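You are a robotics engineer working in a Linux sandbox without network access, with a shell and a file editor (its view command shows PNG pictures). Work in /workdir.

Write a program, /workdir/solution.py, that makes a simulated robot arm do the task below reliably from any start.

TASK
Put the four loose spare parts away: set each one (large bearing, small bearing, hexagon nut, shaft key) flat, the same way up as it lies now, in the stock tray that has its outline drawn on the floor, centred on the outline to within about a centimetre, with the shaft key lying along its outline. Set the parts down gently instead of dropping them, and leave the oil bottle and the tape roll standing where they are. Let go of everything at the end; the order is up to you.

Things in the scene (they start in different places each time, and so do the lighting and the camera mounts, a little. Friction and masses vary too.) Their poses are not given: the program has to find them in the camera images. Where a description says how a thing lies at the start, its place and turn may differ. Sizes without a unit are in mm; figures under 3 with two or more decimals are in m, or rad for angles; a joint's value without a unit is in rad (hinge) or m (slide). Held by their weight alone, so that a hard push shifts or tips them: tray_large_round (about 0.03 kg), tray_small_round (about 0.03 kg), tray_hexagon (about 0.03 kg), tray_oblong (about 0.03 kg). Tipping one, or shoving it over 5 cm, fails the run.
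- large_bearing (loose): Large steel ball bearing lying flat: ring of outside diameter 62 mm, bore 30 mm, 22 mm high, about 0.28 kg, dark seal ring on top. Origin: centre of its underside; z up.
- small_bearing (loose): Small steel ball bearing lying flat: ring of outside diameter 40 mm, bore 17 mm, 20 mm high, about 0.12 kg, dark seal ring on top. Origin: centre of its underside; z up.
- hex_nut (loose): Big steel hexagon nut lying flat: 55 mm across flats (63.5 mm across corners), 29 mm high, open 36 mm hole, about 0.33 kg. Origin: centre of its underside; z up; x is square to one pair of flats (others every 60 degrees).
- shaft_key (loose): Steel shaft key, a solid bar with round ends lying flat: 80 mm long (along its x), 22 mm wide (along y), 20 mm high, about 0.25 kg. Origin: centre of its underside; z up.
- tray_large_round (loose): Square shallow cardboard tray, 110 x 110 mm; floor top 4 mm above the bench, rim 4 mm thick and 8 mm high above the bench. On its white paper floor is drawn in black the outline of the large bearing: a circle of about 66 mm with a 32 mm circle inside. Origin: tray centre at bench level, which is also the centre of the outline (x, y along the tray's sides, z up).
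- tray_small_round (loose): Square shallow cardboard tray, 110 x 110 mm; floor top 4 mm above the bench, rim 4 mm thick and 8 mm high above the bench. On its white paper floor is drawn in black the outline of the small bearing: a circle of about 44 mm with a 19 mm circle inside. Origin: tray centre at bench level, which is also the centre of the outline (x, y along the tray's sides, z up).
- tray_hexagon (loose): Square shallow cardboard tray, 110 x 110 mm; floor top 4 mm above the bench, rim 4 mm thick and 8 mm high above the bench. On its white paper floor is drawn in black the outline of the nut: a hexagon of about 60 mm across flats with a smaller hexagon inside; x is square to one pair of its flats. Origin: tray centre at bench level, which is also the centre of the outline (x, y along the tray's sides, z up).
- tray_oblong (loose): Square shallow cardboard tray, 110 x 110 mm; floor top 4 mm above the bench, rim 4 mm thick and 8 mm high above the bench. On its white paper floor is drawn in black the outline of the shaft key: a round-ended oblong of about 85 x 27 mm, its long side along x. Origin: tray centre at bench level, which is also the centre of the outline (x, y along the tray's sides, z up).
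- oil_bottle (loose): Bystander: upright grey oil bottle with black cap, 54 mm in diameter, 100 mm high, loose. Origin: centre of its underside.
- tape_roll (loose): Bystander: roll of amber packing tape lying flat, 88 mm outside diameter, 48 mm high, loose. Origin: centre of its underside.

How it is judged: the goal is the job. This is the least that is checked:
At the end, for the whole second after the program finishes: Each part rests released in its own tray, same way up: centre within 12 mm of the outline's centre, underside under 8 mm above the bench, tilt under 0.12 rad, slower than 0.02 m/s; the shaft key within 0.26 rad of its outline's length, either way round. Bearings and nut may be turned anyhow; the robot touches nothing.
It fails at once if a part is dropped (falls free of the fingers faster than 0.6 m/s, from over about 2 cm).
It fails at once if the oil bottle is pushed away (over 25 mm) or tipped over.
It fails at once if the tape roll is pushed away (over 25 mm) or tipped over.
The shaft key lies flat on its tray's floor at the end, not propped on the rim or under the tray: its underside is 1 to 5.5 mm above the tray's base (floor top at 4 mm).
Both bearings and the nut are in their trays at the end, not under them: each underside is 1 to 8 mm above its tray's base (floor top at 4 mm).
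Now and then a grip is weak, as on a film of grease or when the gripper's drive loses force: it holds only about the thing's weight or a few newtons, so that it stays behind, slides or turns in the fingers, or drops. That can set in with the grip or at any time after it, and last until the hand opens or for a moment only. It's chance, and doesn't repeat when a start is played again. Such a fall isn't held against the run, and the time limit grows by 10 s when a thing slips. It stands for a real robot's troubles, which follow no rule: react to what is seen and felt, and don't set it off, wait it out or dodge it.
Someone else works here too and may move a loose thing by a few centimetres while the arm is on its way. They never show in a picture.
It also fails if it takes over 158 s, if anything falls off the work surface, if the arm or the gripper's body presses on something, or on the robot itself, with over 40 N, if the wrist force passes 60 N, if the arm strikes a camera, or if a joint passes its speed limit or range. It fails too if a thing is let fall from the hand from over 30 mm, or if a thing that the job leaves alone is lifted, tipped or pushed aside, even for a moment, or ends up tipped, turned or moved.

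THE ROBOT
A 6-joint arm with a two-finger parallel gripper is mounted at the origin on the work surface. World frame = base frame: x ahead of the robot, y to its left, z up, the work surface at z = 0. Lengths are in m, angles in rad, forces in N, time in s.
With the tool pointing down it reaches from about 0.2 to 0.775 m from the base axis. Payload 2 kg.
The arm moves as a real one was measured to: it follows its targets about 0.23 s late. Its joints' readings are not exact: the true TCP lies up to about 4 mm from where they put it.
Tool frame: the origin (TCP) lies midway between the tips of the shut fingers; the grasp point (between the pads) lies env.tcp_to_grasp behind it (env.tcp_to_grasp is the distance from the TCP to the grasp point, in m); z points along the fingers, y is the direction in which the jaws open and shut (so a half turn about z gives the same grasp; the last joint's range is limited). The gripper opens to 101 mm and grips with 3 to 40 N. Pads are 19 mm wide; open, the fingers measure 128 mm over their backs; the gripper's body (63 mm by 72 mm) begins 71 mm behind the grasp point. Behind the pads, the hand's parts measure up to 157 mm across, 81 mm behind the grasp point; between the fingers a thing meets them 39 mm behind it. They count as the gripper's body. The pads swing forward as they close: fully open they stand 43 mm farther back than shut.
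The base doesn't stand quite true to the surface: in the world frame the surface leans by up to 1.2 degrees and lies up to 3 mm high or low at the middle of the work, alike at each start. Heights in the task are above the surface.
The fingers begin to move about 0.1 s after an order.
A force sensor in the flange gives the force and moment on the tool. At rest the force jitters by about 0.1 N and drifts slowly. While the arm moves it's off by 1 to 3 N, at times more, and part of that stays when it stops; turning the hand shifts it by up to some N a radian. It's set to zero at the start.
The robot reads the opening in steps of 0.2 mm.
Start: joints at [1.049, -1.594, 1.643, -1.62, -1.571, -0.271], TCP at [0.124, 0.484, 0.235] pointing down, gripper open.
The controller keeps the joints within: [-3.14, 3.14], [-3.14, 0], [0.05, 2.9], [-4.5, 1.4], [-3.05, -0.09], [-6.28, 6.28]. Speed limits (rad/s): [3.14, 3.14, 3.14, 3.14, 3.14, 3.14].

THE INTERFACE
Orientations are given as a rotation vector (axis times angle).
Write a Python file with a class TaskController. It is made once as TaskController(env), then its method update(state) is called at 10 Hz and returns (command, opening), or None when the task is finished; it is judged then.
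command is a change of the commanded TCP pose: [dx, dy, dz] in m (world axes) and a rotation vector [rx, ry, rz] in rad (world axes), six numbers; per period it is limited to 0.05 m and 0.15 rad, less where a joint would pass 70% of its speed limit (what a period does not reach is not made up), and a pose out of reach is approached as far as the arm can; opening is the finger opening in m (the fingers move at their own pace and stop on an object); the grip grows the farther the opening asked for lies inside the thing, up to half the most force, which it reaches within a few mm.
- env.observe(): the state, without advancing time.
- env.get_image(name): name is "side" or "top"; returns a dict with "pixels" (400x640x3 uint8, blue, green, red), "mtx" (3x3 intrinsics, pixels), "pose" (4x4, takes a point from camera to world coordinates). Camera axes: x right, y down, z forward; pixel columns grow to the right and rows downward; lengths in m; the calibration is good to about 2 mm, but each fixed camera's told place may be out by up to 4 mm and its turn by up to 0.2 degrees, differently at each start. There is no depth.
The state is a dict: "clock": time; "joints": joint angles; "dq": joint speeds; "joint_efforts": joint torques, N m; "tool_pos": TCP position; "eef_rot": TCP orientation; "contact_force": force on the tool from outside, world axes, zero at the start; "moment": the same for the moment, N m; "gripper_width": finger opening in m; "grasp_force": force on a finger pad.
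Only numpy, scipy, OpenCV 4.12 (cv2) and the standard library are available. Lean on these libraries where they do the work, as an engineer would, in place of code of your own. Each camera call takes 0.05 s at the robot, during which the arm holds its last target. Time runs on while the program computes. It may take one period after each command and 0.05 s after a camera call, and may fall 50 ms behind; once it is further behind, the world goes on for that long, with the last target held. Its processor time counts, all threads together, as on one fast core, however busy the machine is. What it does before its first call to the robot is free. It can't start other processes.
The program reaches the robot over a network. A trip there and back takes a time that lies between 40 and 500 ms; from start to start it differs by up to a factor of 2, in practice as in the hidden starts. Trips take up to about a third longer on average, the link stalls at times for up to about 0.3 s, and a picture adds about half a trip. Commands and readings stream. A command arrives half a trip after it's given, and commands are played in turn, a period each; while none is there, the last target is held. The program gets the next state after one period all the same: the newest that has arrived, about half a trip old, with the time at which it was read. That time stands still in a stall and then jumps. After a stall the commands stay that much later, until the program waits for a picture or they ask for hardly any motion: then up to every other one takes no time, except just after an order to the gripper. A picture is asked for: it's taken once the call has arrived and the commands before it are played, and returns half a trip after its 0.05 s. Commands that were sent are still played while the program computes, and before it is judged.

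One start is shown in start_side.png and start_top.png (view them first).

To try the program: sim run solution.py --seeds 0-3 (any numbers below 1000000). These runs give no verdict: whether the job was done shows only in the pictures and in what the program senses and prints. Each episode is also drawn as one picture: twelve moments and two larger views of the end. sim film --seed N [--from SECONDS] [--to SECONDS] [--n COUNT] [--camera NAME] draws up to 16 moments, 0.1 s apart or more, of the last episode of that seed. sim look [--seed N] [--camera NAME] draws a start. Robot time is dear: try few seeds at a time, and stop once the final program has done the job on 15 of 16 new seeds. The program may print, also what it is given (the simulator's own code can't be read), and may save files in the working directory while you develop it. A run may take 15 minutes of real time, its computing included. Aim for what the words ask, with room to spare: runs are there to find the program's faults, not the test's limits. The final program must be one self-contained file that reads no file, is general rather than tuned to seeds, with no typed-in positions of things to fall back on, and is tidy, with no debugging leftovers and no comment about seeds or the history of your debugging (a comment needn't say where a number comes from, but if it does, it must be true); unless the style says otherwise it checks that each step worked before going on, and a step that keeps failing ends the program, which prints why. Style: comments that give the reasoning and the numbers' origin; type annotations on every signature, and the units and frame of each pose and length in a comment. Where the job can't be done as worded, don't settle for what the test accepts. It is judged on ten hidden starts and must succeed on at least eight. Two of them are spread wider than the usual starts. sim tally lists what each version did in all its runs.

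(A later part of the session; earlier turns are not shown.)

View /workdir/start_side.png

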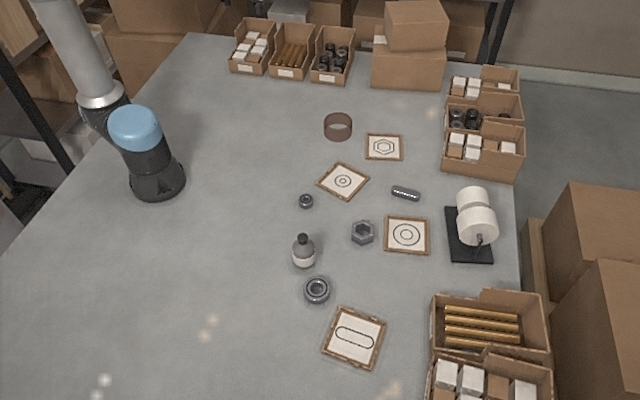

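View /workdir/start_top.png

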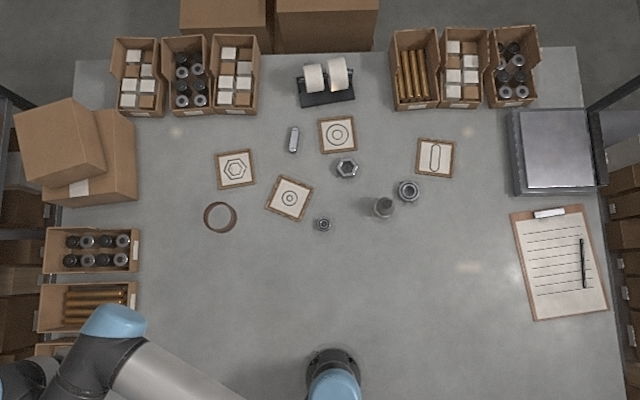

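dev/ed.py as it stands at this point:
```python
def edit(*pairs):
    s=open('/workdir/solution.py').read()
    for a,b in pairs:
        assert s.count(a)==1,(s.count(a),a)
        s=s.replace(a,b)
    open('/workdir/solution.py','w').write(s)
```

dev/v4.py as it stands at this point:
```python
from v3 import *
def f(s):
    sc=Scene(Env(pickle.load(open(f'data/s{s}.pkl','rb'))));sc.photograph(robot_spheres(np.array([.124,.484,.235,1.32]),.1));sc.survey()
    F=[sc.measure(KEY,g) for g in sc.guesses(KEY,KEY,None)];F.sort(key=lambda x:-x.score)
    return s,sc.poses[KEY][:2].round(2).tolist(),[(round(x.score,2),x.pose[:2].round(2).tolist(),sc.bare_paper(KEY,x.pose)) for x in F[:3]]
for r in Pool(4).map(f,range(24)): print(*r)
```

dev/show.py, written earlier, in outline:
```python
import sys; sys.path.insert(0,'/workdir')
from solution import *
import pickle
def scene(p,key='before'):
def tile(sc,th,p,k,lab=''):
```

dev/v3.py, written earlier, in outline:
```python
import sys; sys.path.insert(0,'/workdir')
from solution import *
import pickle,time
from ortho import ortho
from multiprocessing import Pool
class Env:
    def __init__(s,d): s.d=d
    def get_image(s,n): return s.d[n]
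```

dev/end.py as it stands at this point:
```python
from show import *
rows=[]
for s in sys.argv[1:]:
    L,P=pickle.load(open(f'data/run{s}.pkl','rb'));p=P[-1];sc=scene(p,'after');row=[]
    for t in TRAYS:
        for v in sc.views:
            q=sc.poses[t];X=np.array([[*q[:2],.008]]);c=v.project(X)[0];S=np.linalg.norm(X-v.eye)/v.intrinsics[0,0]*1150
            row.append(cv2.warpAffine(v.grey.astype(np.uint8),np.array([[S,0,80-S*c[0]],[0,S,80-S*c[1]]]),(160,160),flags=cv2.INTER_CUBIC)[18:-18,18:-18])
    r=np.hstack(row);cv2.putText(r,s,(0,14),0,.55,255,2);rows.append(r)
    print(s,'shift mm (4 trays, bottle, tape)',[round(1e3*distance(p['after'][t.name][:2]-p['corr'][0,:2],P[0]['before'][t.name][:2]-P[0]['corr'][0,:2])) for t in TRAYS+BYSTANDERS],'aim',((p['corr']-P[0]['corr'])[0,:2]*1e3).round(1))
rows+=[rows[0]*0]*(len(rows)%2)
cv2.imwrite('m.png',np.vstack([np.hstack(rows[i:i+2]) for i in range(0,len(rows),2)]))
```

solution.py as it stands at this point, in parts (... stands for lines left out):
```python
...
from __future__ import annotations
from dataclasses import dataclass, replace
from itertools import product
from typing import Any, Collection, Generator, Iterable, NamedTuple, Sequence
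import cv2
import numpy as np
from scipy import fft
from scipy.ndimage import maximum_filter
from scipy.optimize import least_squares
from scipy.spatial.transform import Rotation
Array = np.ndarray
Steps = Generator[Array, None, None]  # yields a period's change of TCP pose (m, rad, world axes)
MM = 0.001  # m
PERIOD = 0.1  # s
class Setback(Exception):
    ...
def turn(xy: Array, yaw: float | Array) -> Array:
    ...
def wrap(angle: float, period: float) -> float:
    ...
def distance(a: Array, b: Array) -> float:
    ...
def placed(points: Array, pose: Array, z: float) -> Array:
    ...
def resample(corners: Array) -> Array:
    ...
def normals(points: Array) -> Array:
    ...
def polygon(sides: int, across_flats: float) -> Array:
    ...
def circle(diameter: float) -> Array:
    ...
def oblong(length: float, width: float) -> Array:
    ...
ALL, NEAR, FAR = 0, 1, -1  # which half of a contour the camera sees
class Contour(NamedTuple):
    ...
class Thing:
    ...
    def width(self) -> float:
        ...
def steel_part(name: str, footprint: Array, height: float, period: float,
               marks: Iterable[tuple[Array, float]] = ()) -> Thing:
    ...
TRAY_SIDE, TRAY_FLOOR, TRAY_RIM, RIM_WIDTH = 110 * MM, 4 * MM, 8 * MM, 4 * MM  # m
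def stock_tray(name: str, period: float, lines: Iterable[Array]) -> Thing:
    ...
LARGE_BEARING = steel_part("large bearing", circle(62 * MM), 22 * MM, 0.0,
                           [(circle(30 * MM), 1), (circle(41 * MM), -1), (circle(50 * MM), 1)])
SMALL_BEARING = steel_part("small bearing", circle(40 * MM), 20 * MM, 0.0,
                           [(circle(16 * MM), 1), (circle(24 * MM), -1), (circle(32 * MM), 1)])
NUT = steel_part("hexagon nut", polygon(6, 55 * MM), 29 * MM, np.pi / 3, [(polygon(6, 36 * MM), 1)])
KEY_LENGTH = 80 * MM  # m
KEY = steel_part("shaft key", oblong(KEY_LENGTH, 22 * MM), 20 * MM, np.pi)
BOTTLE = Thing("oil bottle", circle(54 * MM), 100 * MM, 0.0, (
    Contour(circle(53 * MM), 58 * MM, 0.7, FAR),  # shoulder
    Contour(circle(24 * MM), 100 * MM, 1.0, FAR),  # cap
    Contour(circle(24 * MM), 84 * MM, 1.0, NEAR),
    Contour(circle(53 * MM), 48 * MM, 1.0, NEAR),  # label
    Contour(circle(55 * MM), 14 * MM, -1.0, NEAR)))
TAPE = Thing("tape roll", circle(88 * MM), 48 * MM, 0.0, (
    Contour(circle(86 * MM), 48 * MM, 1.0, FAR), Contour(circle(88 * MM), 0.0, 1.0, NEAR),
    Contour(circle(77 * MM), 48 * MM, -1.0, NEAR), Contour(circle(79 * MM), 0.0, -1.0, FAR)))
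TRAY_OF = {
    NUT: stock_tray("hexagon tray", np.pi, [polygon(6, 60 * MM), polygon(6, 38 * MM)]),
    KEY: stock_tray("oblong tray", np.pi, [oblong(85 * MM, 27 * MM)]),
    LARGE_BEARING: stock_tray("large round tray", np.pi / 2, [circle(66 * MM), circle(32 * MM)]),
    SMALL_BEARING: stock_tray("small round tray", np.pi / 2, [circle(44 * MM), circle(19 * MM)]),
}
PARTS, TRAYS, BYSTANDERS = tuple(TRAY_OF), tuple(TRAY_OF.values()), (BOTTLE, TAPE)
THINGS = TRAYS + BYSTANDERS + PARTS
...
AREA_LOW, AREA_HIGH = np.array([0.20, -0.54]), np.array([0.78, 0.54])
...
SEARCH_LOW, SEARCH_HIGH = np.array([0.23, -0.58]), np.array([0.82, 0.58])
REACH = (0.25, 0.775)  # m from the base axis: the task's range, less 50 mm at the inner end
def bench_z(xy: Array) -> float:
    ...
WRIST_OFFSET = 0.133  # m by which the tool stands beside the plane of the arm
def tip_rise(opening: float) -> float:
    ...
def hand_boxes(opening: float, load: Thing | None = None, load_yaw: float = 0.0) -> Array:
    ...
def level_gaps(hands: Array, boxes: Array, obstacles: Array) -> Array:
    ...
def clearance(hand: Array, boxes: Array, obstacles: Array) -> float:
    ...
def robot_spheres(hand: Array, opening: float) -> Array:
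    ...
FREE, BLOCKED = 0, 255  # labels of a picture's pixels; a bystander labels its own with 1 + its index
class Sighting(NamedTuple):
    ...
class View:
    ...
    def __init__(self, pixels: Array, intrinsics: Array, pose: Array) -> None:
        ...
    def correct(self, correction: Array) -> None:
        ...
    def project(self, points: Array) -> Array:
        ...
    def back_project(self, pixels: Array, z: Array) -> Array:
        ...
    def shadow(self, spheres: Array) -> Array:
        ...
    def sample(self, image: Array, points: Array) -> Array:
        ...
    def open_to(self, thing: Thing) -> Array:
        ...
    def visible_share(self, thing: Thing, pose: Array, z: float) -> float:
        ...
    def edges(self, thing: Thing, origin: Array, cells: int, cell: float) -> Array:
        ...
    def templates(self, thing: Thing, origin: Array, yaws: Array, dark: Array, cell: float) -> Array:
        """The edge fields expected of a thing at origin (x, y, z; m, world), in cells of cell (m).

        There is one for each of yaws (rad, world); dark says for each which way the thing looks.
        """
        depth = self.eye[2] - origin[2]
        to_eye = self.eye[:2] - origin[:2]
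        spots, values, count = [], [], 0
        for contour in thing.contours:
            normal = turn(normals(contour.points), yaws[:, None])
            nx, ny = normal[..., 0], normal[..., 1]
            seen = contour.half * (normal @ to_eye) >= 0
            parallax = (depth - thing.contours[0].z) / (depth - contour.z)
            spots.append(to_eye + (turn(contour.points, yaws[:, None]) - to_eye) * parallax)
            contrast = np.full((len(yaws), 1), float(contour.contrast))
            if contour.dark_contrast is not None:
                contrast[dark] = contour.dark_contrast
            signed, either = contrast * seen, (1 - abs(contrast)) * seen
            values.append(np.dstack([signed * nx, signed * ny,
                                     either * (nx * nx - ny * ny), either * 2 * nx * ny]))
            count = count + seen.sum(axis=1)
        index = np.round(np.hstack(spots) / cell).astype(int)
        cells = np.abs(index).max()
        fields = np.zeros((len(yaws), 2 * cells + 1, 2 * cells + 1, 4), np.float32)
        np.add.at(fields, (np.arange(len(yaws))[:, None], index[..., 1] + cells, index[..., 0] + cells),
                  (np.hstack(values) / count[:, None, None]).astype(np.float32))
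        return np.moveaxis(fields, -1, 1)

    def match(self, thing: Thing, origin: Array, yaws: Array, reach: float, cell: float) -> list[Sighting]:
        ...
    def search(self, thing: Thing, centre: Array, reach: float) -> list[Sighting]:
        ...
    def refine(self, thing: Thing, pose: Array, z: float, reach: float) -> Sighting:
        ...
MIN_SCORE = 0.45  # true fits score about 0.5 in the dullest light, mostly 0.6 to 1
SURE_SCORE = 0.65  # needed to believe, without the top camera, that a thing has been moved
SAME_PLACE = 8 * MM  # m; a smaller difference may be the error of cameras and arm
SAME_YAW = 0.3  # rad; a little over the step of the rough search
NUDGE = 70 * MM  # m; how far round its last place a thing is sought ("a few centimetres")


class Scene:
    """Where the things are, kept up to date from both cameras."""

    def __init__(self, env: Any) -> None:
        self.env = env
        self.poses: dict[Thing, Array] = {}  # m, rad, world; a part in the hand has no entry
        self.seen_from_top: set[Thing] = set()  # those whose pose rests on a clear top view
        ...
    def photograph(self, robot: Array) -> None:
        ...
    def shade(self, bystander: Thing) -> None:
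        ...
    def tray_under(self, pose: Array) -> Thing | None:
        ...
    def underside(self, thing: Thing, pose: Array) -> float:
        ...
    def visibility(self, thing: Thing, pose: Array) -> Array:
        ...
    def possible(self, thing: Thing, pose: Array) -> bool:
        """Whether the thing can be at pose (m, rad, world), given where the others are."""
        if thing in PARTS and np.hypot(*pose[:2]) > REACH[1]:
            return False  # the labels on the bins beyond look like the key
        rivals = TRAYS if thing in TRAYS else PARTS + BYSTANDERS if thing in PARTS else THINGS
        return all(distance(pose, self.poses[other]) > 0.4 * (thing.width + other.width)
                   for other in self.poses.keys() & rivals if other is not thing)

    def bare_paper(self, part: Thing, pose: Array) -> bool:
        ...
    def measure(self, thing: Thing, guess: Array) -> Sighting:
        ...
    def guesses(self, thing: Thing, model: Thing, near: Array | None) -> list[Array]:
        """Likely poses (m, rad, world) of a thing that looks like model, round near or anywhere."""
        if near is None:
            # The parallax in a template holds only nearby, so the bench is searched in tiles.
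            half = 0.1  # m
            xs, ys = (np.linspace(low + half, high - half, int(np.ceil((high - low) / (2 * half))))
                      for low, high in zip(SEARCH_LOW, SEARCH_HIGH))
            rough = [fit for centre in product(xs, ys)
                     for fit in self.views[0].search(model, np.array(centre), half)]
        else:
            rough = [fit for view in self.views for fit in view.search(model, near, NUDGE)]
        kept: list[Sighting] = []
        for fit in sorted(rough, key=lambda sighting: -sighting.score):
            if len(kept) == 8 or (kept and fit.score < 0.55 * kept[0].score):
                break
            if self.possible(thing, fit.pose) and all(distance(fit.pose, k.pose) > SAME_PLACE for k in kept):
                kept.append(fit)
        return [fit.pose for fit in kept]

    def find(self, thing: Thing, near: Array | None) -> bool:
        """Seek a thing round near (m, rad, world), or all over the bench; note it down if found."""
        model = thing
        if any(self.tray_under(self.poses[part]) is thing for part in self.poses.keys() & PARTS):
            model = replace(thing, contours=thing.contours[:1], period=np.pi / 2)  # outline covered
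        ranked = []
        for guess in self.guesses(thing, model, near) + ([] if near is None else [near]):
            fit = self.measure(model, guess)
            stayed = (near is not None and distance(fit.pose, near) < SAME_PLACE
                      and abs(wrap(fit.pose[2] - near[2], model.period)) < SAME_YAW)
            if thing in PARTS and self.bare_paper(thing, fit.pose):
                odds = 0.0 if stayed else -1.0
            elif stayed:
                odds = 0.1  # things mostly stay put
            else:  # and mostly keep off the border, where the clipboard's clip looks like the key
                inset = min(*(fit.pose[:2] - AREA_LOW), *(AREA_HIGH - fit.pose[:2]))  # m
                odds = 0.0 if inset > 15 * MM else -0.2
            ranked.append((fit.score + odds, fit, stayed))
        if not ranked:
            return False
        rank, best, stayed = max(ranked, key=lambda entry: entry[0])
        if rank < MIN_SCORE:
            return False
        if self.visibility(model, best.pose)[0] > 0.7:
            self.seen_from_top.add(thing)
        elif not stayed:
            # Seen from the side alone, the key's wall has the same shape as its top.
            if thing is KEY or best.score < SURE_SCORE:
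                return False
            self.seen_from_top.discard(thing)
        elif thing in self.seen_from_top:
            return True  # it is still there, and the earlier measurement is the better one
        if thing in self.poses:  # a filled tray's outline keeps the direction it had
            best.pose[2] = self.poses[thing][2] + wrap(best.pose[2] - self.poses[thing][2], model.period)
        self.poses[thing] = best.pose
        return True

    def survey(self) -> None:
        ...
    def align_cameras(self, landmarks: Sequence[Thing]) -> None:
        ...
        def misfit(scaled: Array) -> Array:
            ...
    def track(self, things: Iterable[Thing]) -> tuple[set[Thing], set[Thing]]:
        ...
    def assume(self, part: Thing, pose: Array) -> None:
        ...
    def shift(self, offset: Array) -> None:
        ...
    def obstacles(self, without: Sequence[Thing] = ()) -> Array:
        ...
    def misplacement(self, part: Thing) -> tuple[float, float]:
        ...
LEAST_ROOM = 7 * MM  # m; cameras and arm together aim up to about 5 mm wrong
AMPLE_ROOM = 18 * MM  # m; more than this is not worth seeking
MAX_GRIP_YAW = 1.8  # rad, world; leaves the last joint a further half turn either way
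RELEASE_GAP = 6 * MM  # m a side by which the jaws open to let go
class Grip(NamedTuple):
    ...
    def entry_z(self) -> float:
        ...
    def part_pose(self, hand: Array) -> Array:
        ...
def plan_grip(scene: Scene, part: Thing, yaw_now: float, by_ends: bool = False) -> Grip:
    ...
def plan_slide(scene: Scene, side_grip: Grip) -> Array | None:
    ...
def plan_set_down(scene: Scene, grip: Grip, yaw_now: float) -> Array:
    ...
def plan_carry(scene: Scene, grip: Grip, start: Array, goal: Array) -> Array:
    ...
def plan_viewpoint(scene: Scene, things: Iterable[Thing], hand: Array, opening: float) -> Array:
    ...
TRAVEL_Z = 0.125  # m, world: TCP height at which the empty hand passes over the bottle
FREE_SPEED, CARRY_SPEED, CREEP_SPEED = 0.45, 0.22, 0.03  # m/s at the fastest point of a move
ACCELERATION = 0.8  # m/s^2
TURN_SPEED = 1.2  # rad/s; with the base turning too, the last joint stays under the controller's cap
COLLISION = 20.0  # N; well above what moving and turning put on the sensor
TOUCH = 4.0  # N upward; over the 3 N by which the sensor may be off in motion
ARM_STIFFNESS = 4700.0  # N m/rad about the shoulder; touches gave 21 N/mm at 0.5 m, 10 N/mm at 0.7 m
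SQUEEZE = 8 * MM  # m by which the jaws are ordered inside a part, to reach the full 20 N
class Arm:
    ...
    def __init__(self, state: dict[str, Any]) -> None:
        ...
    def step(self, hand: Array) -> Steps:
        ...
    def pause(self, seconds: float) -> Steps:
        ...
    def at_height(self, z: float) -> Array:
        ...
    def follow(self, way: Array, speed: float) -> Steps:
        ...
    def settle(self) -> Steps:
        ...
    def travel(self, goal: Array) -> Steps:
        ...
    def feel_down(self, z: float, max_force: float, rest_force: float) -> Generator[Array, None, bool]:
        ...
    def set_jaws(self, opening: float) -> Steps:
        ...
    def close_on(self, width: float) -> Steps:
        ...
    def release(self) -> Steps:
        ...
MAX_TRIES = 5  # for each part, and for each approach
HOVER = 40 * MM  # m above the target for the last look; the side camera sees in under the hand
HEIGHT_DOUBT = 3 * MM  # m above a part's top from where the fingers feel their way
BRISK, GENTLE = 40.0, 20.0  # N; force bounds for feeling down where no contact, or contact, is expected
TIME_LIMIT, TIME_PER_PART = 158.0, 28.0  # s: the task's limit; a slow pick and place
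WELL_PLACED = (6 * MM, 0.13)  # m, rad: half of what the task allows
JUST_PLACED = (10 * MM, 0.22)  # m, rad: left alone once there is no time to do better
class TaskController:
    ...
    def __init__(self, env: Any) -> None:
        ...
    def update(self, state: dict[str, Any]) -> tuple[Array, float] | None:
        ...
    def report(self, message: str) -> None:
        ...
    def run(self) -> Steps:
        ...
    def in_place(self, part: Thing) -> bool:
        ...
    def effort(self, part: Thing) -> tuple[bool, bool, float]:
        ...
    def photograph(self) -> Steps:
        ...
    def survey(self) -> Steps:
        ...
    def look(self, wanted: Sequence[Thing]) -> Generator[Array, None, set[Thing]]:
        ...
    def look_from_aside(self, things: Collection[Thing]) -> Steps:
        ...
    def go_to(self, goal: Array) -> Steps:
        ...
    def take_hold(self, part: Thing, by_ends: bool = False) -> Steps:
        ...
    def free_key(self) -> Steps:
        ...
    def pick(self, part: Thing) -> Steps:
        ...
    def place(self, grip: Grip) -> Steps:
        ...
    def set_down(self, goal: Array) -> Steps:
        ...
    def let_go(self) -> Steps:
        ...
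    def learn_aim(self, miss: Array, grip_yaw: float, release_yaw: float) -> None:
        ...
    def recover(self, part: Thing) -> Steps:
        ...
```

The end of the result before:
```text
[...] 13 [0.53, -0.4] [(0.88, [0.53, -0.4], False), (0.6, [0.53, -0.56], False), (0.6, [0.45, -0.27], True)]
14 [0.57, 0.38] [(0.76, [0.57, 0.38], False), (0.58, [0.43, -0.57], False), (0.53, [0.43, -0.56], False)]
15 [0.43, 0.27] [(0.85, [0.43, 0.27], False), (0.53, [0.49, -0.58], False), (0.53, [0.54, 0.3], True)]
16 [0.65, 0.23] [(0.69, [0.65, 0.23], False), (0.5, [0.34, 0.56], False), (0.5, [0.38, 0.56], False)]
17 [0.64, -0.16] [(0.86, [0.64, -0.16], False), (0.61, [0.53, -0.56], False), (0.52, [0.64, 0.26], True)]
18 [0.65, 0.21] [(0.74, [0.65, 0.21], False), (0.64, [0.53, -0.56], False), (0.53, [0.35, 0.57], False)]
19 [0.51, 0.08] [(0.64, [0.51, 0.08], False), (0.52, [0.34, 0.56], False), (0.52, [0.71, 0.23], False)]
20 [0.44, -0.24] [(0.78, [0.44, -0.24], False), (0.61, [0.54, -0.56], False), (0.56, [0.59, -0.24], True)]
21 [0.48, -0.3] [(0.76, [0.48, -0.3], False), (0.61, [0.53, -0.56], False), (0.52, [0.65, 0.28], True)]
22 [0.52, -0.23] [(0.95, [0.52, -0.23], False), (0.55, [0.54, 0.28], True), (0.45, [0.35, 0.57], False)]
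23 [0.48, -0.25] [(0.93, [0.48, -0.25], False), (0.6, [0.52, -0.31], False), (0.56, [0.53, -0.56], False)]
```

```bash
cd /workdir/dev; python3 - <<'E'
from ed import edit
s=open('../solution.py').read()
def between(a,b): i=s.index(a); return s[i:s.index(b,i)]
edit(
("        index = np.round(np.hstack(spots)",'''        if thing is KEY:  # edges that run on past its ends count against it
            spots.append(turn(PAST_KEY_ENDS, yaws[:, None]))
            against = np.column_stack([np.zeros((len(yaws), 2)), np.cos(2 * yaws), np.sin(2 * yaws)])
            values.append(np.repeat(against[:, None], len(PAST_KEY_ENDS), axis=1))
        index = np.round(np.hstack(spots)'''),
("BOTTLE = Thing(",'''# The lines of the key's sides beyond its ends (m, its frame). The edge of a rim, a box or a shadow
# can look like the key, but carries on here.
PAST_KEY_ENDS = MM * np.array([(end * x, y) for end in (-1, 1) for x in range(43, 68) for y in (-11, 11)])
BOTTLE = Thing('''),
(between("            else:  # and mostly keep","            ranked.append"),'''            else:
                odds = border_odds(fit.pose)
'''),
("sorted(rough, key=lambda sighting: -sighting.score)","sorted(rough, key=lambda sighting: -sighting.score - border_odds(sighting.pose))"),
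("len(kept) == 8 or","len(kept) == most or"),
("        kept: list[Sighting] = []\n","        kept: list[Sighting] = []\n        most = 16 if near is None else 8\n"),
("class Scene:",'''def border_odds(pose: Array) -> float:
    """Handicap for a fit at pose (m, rad, world) among the clutter that lines the bench."""
    inset = min(*(pose[:2] - AREA_LOW), *(AREA_HIGH - pose[:2]))  # m
    return 0.0 if inset > 15 * MM else -0.15


class Scene:'''),
)
E
cd ..; OMP_NUM_THREADS=1 python3 dev/v4.py
cat > dev/v5.py <<'E'
from show import *
from multiprocessing import Pool
cv2.setNumThreads(1)
def f(s):
    L,P=pickle.load(open(f'data/run{s}.pkl','rb'));p=P[-1];out=[]
    for th in PARTS:
        sc=scene(p,'after');q=sc.poses[th].copy();r=[round(sc.measure(th,q).score,2)]
        for near in (q,q+[.03,.02,.5],None):
            sc=scene(p,'after');ok=sc.find(th,near);r.append(round(distance(q,sc.poses[th])*1e3) if ok else 'X')
        out.append(r)
    return s,out
for r in Pool(4).map(f,sys.argv[1:]): print(*r)
E
OMP_NUM_THREADS=1 python3 dev/v5.py 0 1 2 3 4 5 6 7 8 9 10 14 22
```

```text
0 [[0.6, 0, 0, 1], [0.97, 0, 0, 1], [0.73, 0, 0, 0], [0.58, 1, 1, 1]]
1 [[0.68, 0, 0, 0], [0.76, 0, 0, 0], [0.68, 0, 0, 0], [0.62, 0, 0, 0]]
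2 [[0.6, 0, 0, 0], [0.93, 1, 1, 1], [0.7, 0, 0, 1], [0.64, 0, 0, 0]]
3 [[0.68, 0, 0, 0], [0.8, 0, 0, 0], [0.67, 0, 0, 1], [0.57, 0, 0, 0]]
4 [[0.61, 0, 0, 0], [0.75, 1, 2, 1], [0.7, 1, 1, 0], [0.58, 0, 0, 0]]
5 [[0.57, 1, 1, 0], [0.85, 0, 0, 0], [0.6, 0, 0, 0], [0.49, 0, 0, 0]]
6 [[0.5, 0, 0, 0], [0.64, 0, 0, 3], [0.7, 0, 0, 0], [0.58, 0, 0, 1]]
7 [[0.64, 0, 0, 0], [0.76, 1, 1, 0], [0.66, 0, 0, 0], [0.57, 0, 0, 0]]
8 [[0.56, 0, 0, 1], [0.71, 1, 1, 1], [0.64, 0, 0, 0], [0.51, 0, 0, 0]]
9 [[0.75, 0, 0, 0], [0.82, 0, 0, 0], [0.55, 0, 0, 0], [0.57, 0, 0, 1]]
10 [[0.53, 1, 1, 0], [0.78, 0, 0, 0], [0.67, 0, 0, 0], [0.62, 0, 0, 0]]
14 [[0.56, 0, 0, 0], [0.94, 0, 0, 0], [0.64, 0, 0, 0], [0.64, 0, 0, 0]]
22 [[0.62, 1, 1, 0], [0.79, 0, 1, 0], [0.63, 0, 0, 0], [0.45, 0, 0, 0]]
multiprocessing.pool.RemoteTraceback: 
"""
Traceback (most recent call last):
  File "/workdir/dev/v4.py", line 3, in f
    sc=Scene(Env(pickle.load(open(f'data/s{s}.pkl','rb'))));sc.photograph(robot_spheres(np.array([.124,.484,.235,1.32]),.1));sc.survey()
                                                                                                                             ~~~~~~~~~^^
  File "/workdir/solution.py", line 584, in survey
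    raise Setback(f"the {thing.name} is nowhere to be seen")
solution.Setback: the shaft key is nowhere to be seen
"""

The above exception was the direct cause of the following exception:

Traceback (most recent call last):
  File "/workdir/dev/v4.py", line 6, in <module>
    for r in Pool(4).map(f,range(24)): print(*r)
             ~~~~~~~~~~~^^^^^^^^^^^^^
solution.Setback: the shaft key is nowhere to be seen
```

```bash
cd /workdir; cat > dev/v4.py <<'E'
from v3 import *
def f(s):
    sc=Scene(Env(pickle.load(open(f'data/s{s}.pkl','rb'))));sc.photograph(robot_spheres(np.array([.124,.484,.235,1.32]),.1))
    try: sc.survey()
    except Setback: sc.poses[KEY]=np.zeros(3)
    F=[sc.measure(KEY,g) for g in sc.guesses(KEY,KEY,None)];F.sort(key=lambda x:-x.score)
    return s,len(F),sc.poses[KEY][:2].round(2).tolist(),'rough %.2f'%sc.views[0].search(KEY,sc.poses[KEY],.01)[0].score,[(round(x.score,2),x.pose[:2].round(2).tolist(),'paper'*sc.bare_paper(KEY,x.pose)) for x in F[:3]]
for r in Pool(4).map(f,range(24)): print(*r)
E
OMP_NUM_THREADS=1 python3 dev/v4.py
```

```text
0 16 [0.65, 0.18] rough 0.71 [(0.83, [0.65, 0.18], ''), (0.74, [0.44, -0.27], 'paper'), (0.6, [0.31, 0.3], 'paper')]
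1 2 [0.0, 0.0] rough 0.22 [(0.67, [0.38, 0.35], 'paper'), (0.55, [0.39, 0.37], 'paper')]
2 8 [0.59, 0.38] rough 0.82 [(0.92, [0.59, 0.38], ''), (0.7, [0.56, -0.1], 'paper'), (0.49, [0.62, 0.22], '')]
3 8 [0.38, 0.27] rough 0.46 [(0.7, [0.38, 0.27], ''), (0.69, [0.67, 0.24], 'paper'), (0.55, [0.68, 0.26], 'paper')]
4 16 [0.49, -0.39] rough 0.58 [(0.79, [0.49, -0.39], ''), (0.67, [0.55, 0.22], 'paper'), (0.57, [0.52, -0.56], '')]
5 11 [0.54, -0.37] rough 0.73 [(0.9, [0.54, -0.37], ''), (0.65, [0.54, -0.37], ''), (0.62, [0.55, -0.21], 'paper')]
6 16 [0.64, -0.1] rough 0.58 [(0.81, [0.64, -0.1], ''), (0.6, [0.68, 0.06], 'paper'), (0.57, [0.53, -0.56], '')]
7 16 [0.43, 0.1] rough 0.46 [(0.76, [0.41, -0.28], 'paper'), (0.71, [0.43, 0.1], ''), (0.56, [0.59, 0.0], '')]
8 16 [0.46, 0.03] rough 0.46 [(0.84, [0.54, -0.45], 'paper'), (0.78, [0.46, 0.03], ''), (0.49, [0.63, -0.22], '')]
9 13 [0.61, -0.32] rough 0.64 [(0.86, [0.61, -0.32], ''), (0.58, [0.66, 0.03], ''), (0.58, [0.43, -0.03], 'paper')]
10 16 [0.55, 0.23] rough 0.54 [(0.7, [0.55, 0.23], ''), (0.62, [0.55, -0.34], 'paper'), (0.57, [0.55, -0.36], 'paper')]
11 15 [0.54, -0.1] rough 0.85 [(0.87, [0.54, -0.1], ''), (0.64, [0.54, 0.44], 'paper'), (0.53, [0.54, 0.46], '')]
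12 16 [0.55, 0.37] rough 0.57 [(0.7, [0.51, 0.24], 'paper'), (0.68, [0.55, 0.37], ''), (0.52, [0.51, 0.27], '')]
13 13 [0.53, -0.4] rough 0.90 [(0.93, [0.53, -0.4], ''), (0.76, [0.45, -0.27], 'paper'), (0.51, [0.45, -0.3], 'paper')]
14 16 [0.57, 0.38] rough 0.76 [(0.76, [0.57, 0.38], ''), (0.7, [0.66, -0.1], 'paper'), (0.56, [0.62, 0.02], '')]
15 16 [0.43, 0.27] rough 0.79 [(0.88, [0.43, 0.27], ''), (0.67, [0.54, 0.3], 'paper'), (0.58, [0.52, -0.02], 'paper')]
16 16 [0.65, 0.23] rough 0.65 [(0.71, [0.65, 0.23], ''), (0.66, [0.64, -0.11], 'paper'), (0.59, [0.66, 0.05], '')]
17 16 [0.64, -0.16] rough 0.74 [(0.89, [0.64, -0.16], ''), (0.67, [0.64, 0.26], 'paper'), (0.51, [0.36, -0.35], 'paper')]
18 10 [0.65, 0.21] rough 0.65 [(0.73, [0.65, 0.21], ''), (0.68, [0.57, 0.36], 'paper'), (0.56, [0.36, -0.25], 'paper')]
19 8 [0.51, 0.08] rough 0.55 [(0.68, [0.51, 0.08], ''), (0.63, [0.52, 0.33], 'paper'), (0.57, [0.52, 0.36], '')]
20 15 [0.44, -0.24] rough 0.83 [(0.81, [0.44, -0.24], ''), (0.73, [0.59, -0.24], 'paper'), (0.54, [0.55, -0.05], 'paper')]
21 14 [0.48, -0.3] rough 0.60 [(0.78, [0.48, -0.31], ''), (0.69, [0.65, 0.28], 'paper'), (0.57, [0.65, 0.31], '')]
22 8 [0.52, -0.23] rough 0.61 [(0.98, [0.52, -0.23], ''), (0.71, [0.54, 0.28], 'paper'), (0.56, [0.54, 0.24], 'paper')]
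23 7 [0.48, -0.25] rough 0.84 [(0.96, [0.48, -0.25], ''), (0.64, [0.67, 0.03], 'paper'), (0.61, [0.52, -0.32], '')]
```

```bash
cd /workdir/dev; python3 - <<'E'
from ed import edit
edit(
('''            rough = [fit for centre in product(xs, ys)
                     for fit in self.views[0].search(model, np.array(centre), half)]''','''            views = self.views if thing in PARTS else self.views[:1]  # steel may be faint from above
            rough = [fit for view, x, y in product(views, xs, ys)
                     for fit in view.search(model, np.array([x, y]), half)]'''),
("        most = 16 if near is None else 8\n","        most = 20 if thing is KEY else 8  # the key's plain shape has the most look-alikes\n"),
("fit.score < 0.55 * kept[0].score","fit.score < min(0.55 * kept[0].score, faint)"),
("        for fit in sorted(rough,","        faint = 0.3 if thing in PARTS else MIN_SCORE  # dull steel scores about 0.45 in the rough\n        for fit in sorted(rough,"),
("        rivals = TRAYS if","        if thing in PARTS and thing not in self.poses and self.tray_under(pose):\n            return False  # the parts start out on the bench\n        rivals = TRAYS if"),
)
E
cd ..; export OMP_NUM_THREADS=1; python3 dev/v4.py; python3 dev/v5.py 0 1 2 3 4 5 6 7 8 9 10 14 22;python3 dev/v3.py | cut -c1-8 | paste -s
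```

```text
0 20 [0.65, 0.18] rough 0.71 [(0.83, [0.65, 0.18], ''), (0.74, [0.44, -0.27], 'paper'), (0.62, [0.45, -0.28], 'paper')]
1 20 [0.54, 0.24] rough 0.50 [(0.72, [0.54, 0.24], ''), (0.68, [0.38, 0.35], 'paper'), (0.57, [0.36, -0.01], '')]
2 20 [0.59, 0.38] rough 0.82 [(0.92, [0.59, 0.38], ''), (0.7, [0.56, -0.1], 'paper'), (0.56, [0.56, -0.12], 'paper')]
3 20 [0.38, 0.27] rough 0.46 [(0.7, [0.38, 0.27], ''), (0.69, [0.67, 0.24], 'paper'), (0.56, [0.67, 0.19], 'paper')]
4 20 [0.49, -0.39] rough 0.58 [(0.79, [0.49, -0.39], ''), (0.67, [0.55, 0.22], 'paper'), (0.57, [0.52, -0.56], '')]
5 20 [0.54, -0.37] rough 0.73 [(0.9, [0.54, -0.37], ''), (0.65, [0.55, -0.22], 'paper'), (0.65, [0.54, -0.37], '')]
6 20 [0.64, -0.1] rough 0.58 [(0.81, [0.64, -0.1], ''), (0.6, [0.68, 0.06], 'paper'), (0.57, [0.68, 0.06], 'paper')]
7 20 [0.43, 0.1] rough 0.46 [(0.76, [0.41, -0.28], 'paper'), (0.71, [0.43, 0.1], ''), (0.56, [0.59, 0.0], '')]
8 20 [0.46, 0.03] rough 0.46 [(0.84, [0.54, -0.45], 'paper'), (0.78, [0.46, 0.03], ''), (0.69, [0.54, -0.45], 'paper')]
9 20 [0.61, -0.32] rough 0.64 [(0.86, [0.61, -0.32], ''), (0.62, [0.61, -0.33], ''), (0.58, [0.43, -0.03], 'paper')]
10 20 [0.55, 0.23] rough 0.53 [(0.78, [0.55, -0.34], 'paper'), (0.7, [0.55, 0.23], ''), (0.63, [0.55, -0.34], 'paper')]
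11 20 [0.54, -0.1] rough 0.85 [(0.87, [0.54, -0.1], ''), (0.64, [0.54, 0.44], 'paper'), (0.53, [0.54, 0.46], '')]
12 20 [0.55, 0.37] rough 0.57 [(0.7, [0.51, 0.24], 'paper'), (0.68, [0.55, 0.37], ''), (0.55, [0.52, 0.23], 'paper')]
13 20 [0.53, -0.4] rough 0.90 [(0.93, [0.53, -0.4], ''), (0.76, [0.45, -0.27], 'paper'), (0.65, [0.45, -0.28], 'paper')]
14 20 [0.57, 0.38] rough 0.76 [(0.76, [0.57, 0.38], ''), (0.7, [0.66, -0.1], 'paper'), (0.58, [0.66, -0.11], 'paper')]
15 20 [0.43, 0.27] rough 0.79 [(0.88, [0.43, 0.27], ''), (0.67, [0.54, 0.3], 'paper'), (0.58, [0.52, -0.02], 'paper')]
16 20 [0.65, 0.23] rough 0.65 [(0.71, [0.65, 0.23], ''), (0.66, [0.64, -0.11], 'paper'), (0.59, [0.66, 0.05], '')]
17 20 [0.64, -0.16] rough 0.74 [(0.89, [0.64, -0.16], ''), (0.67, [0.64, 0.26], 'paper'), (0.57, [0.38, -0.42], '')]
18 20 [0.65, 0.21] rough 0.65 [(0.73, [0.65, 0.21], ''), (0.68, [0.57, 0.36], 'paper'), (0.58, [0.58, 0.31], '')]
19 20 [0.51, 0.08] rough 0.55 [(0.68, [0.51, 0.08], ''), (0.63, [0.52, 0.33], 'paper'), (0.57, [0.52, 0.36], '')]
20 20 [0.44, -0.24] rough 0.83 [(0.81, [0.44, -0.24], ''), (0.73, [0.59, -0.24], 'paper'), (0.7, [0.59, -0.25], 'paper')]
21 20 [0.48, -0.3] rough 0.60 [(0.78, [0.48, -0.31], ''), (0.69, [0.65, 0.28], 'paper'), (0.57, [0.65, 0.31], '')]
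22 20 [0.52, -0.23] rough 0.61 [(0.99, [0.52, -0.23], ''), (0.71, [0.54, 0.28], 'paper'), (0.56, [0.54, 0.24], 'paper')]
23 20 [0.48, -0.25] rough 0.84 [(0.97, [0.48, -0.25], ''), (0.64, [0.67, 0.03], 'paper'), (0.62, [0.68, 0.02], 'paper')]
0 [[0.6, 0, 0, 1], [0.97, 0, 0, 1], [0.73, 0, 0, 0], [0.58, 1, 1, 1]]
1 [[0.68, 0, 0, 0], [0.76, 0, 0, 0], [0.68, 0, 0, 0], [0.62, 0, 0, 0]]
2 [[0.6, 0, 0, 0], [0.93, 1, 1, 1], [0.7, 0, 0, 1], [0.64, 0, 0, 0]]
3 [[0.68, 0, 0, 0], [0.8, 0, 0, 0], [0.67, 0, 0, 1], [0.57, 0, 0, 0]]
4 [[0.61, 0, 0, 0], [0.75, 1, 2, 1], [0.7, 1, 1, 0], [0.58, 0, 0, 0]]
5 [[0.57, 1, 1, 0], [0.85, 0, 0, 0], [0.6, 0, 0, 0], [0.49, 0, 0, 0]]
6 [[0.5, 0, 0, 0], [0.64, 0, 0, 1], [0.7, 0, 0, 0], [0.58, 0, 0, 1]]
7 [[0.64, 0, 0, 0], [0.76, 1, 1, 0], [0.66, 0, 0, 0], [0.57, 0, 0, 0]]
8 [[0.56, 0, 0, 1], [0.71, 1, 1, 1], [0.64, 0, 0, 0], [0.51, 0, 0, 0]]
9 [[0.75, 0, 0, 1], [0.82, 0, 0, 0], [0.55, 0, 0, 0], [0.57, 0, 0, 1]]
10 [[0.53, 1, 1, 0], [0.78, 0, 0, 1], [0.67, 0, 0, 0], [0.62, 0, 0, 0]]
14 [[0.56, 0, 0, 0], [0.94, 0, 0, 0], [0.64, 0, 0, 0], [0.64, 0, 0, 0]]
22 [[0.62, 1, 1, 0], [0.79, 0, 1, 0], [0.63, 0, 0, 0], [0.45, 0, 0, 0]]
 0 3.9s 	 1 3.9s 	 2 4.1s 	 3 4.2s 	 4 4.0s 	 5 3.9s 	 6 3.9s 	 7 3.8s 	 8 3.7s 	 9 3.9s 	10 4.0s 	11 3.8s 	12 3.9s 	13 4.1s 	14 4.0s 	15 3.9s 	16 4.1s 	17 3.4s 	18 3.8s 	19 3.3s 	20 3.8s 	21 3.3s 	22 3.9s 	23 3.2s
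```

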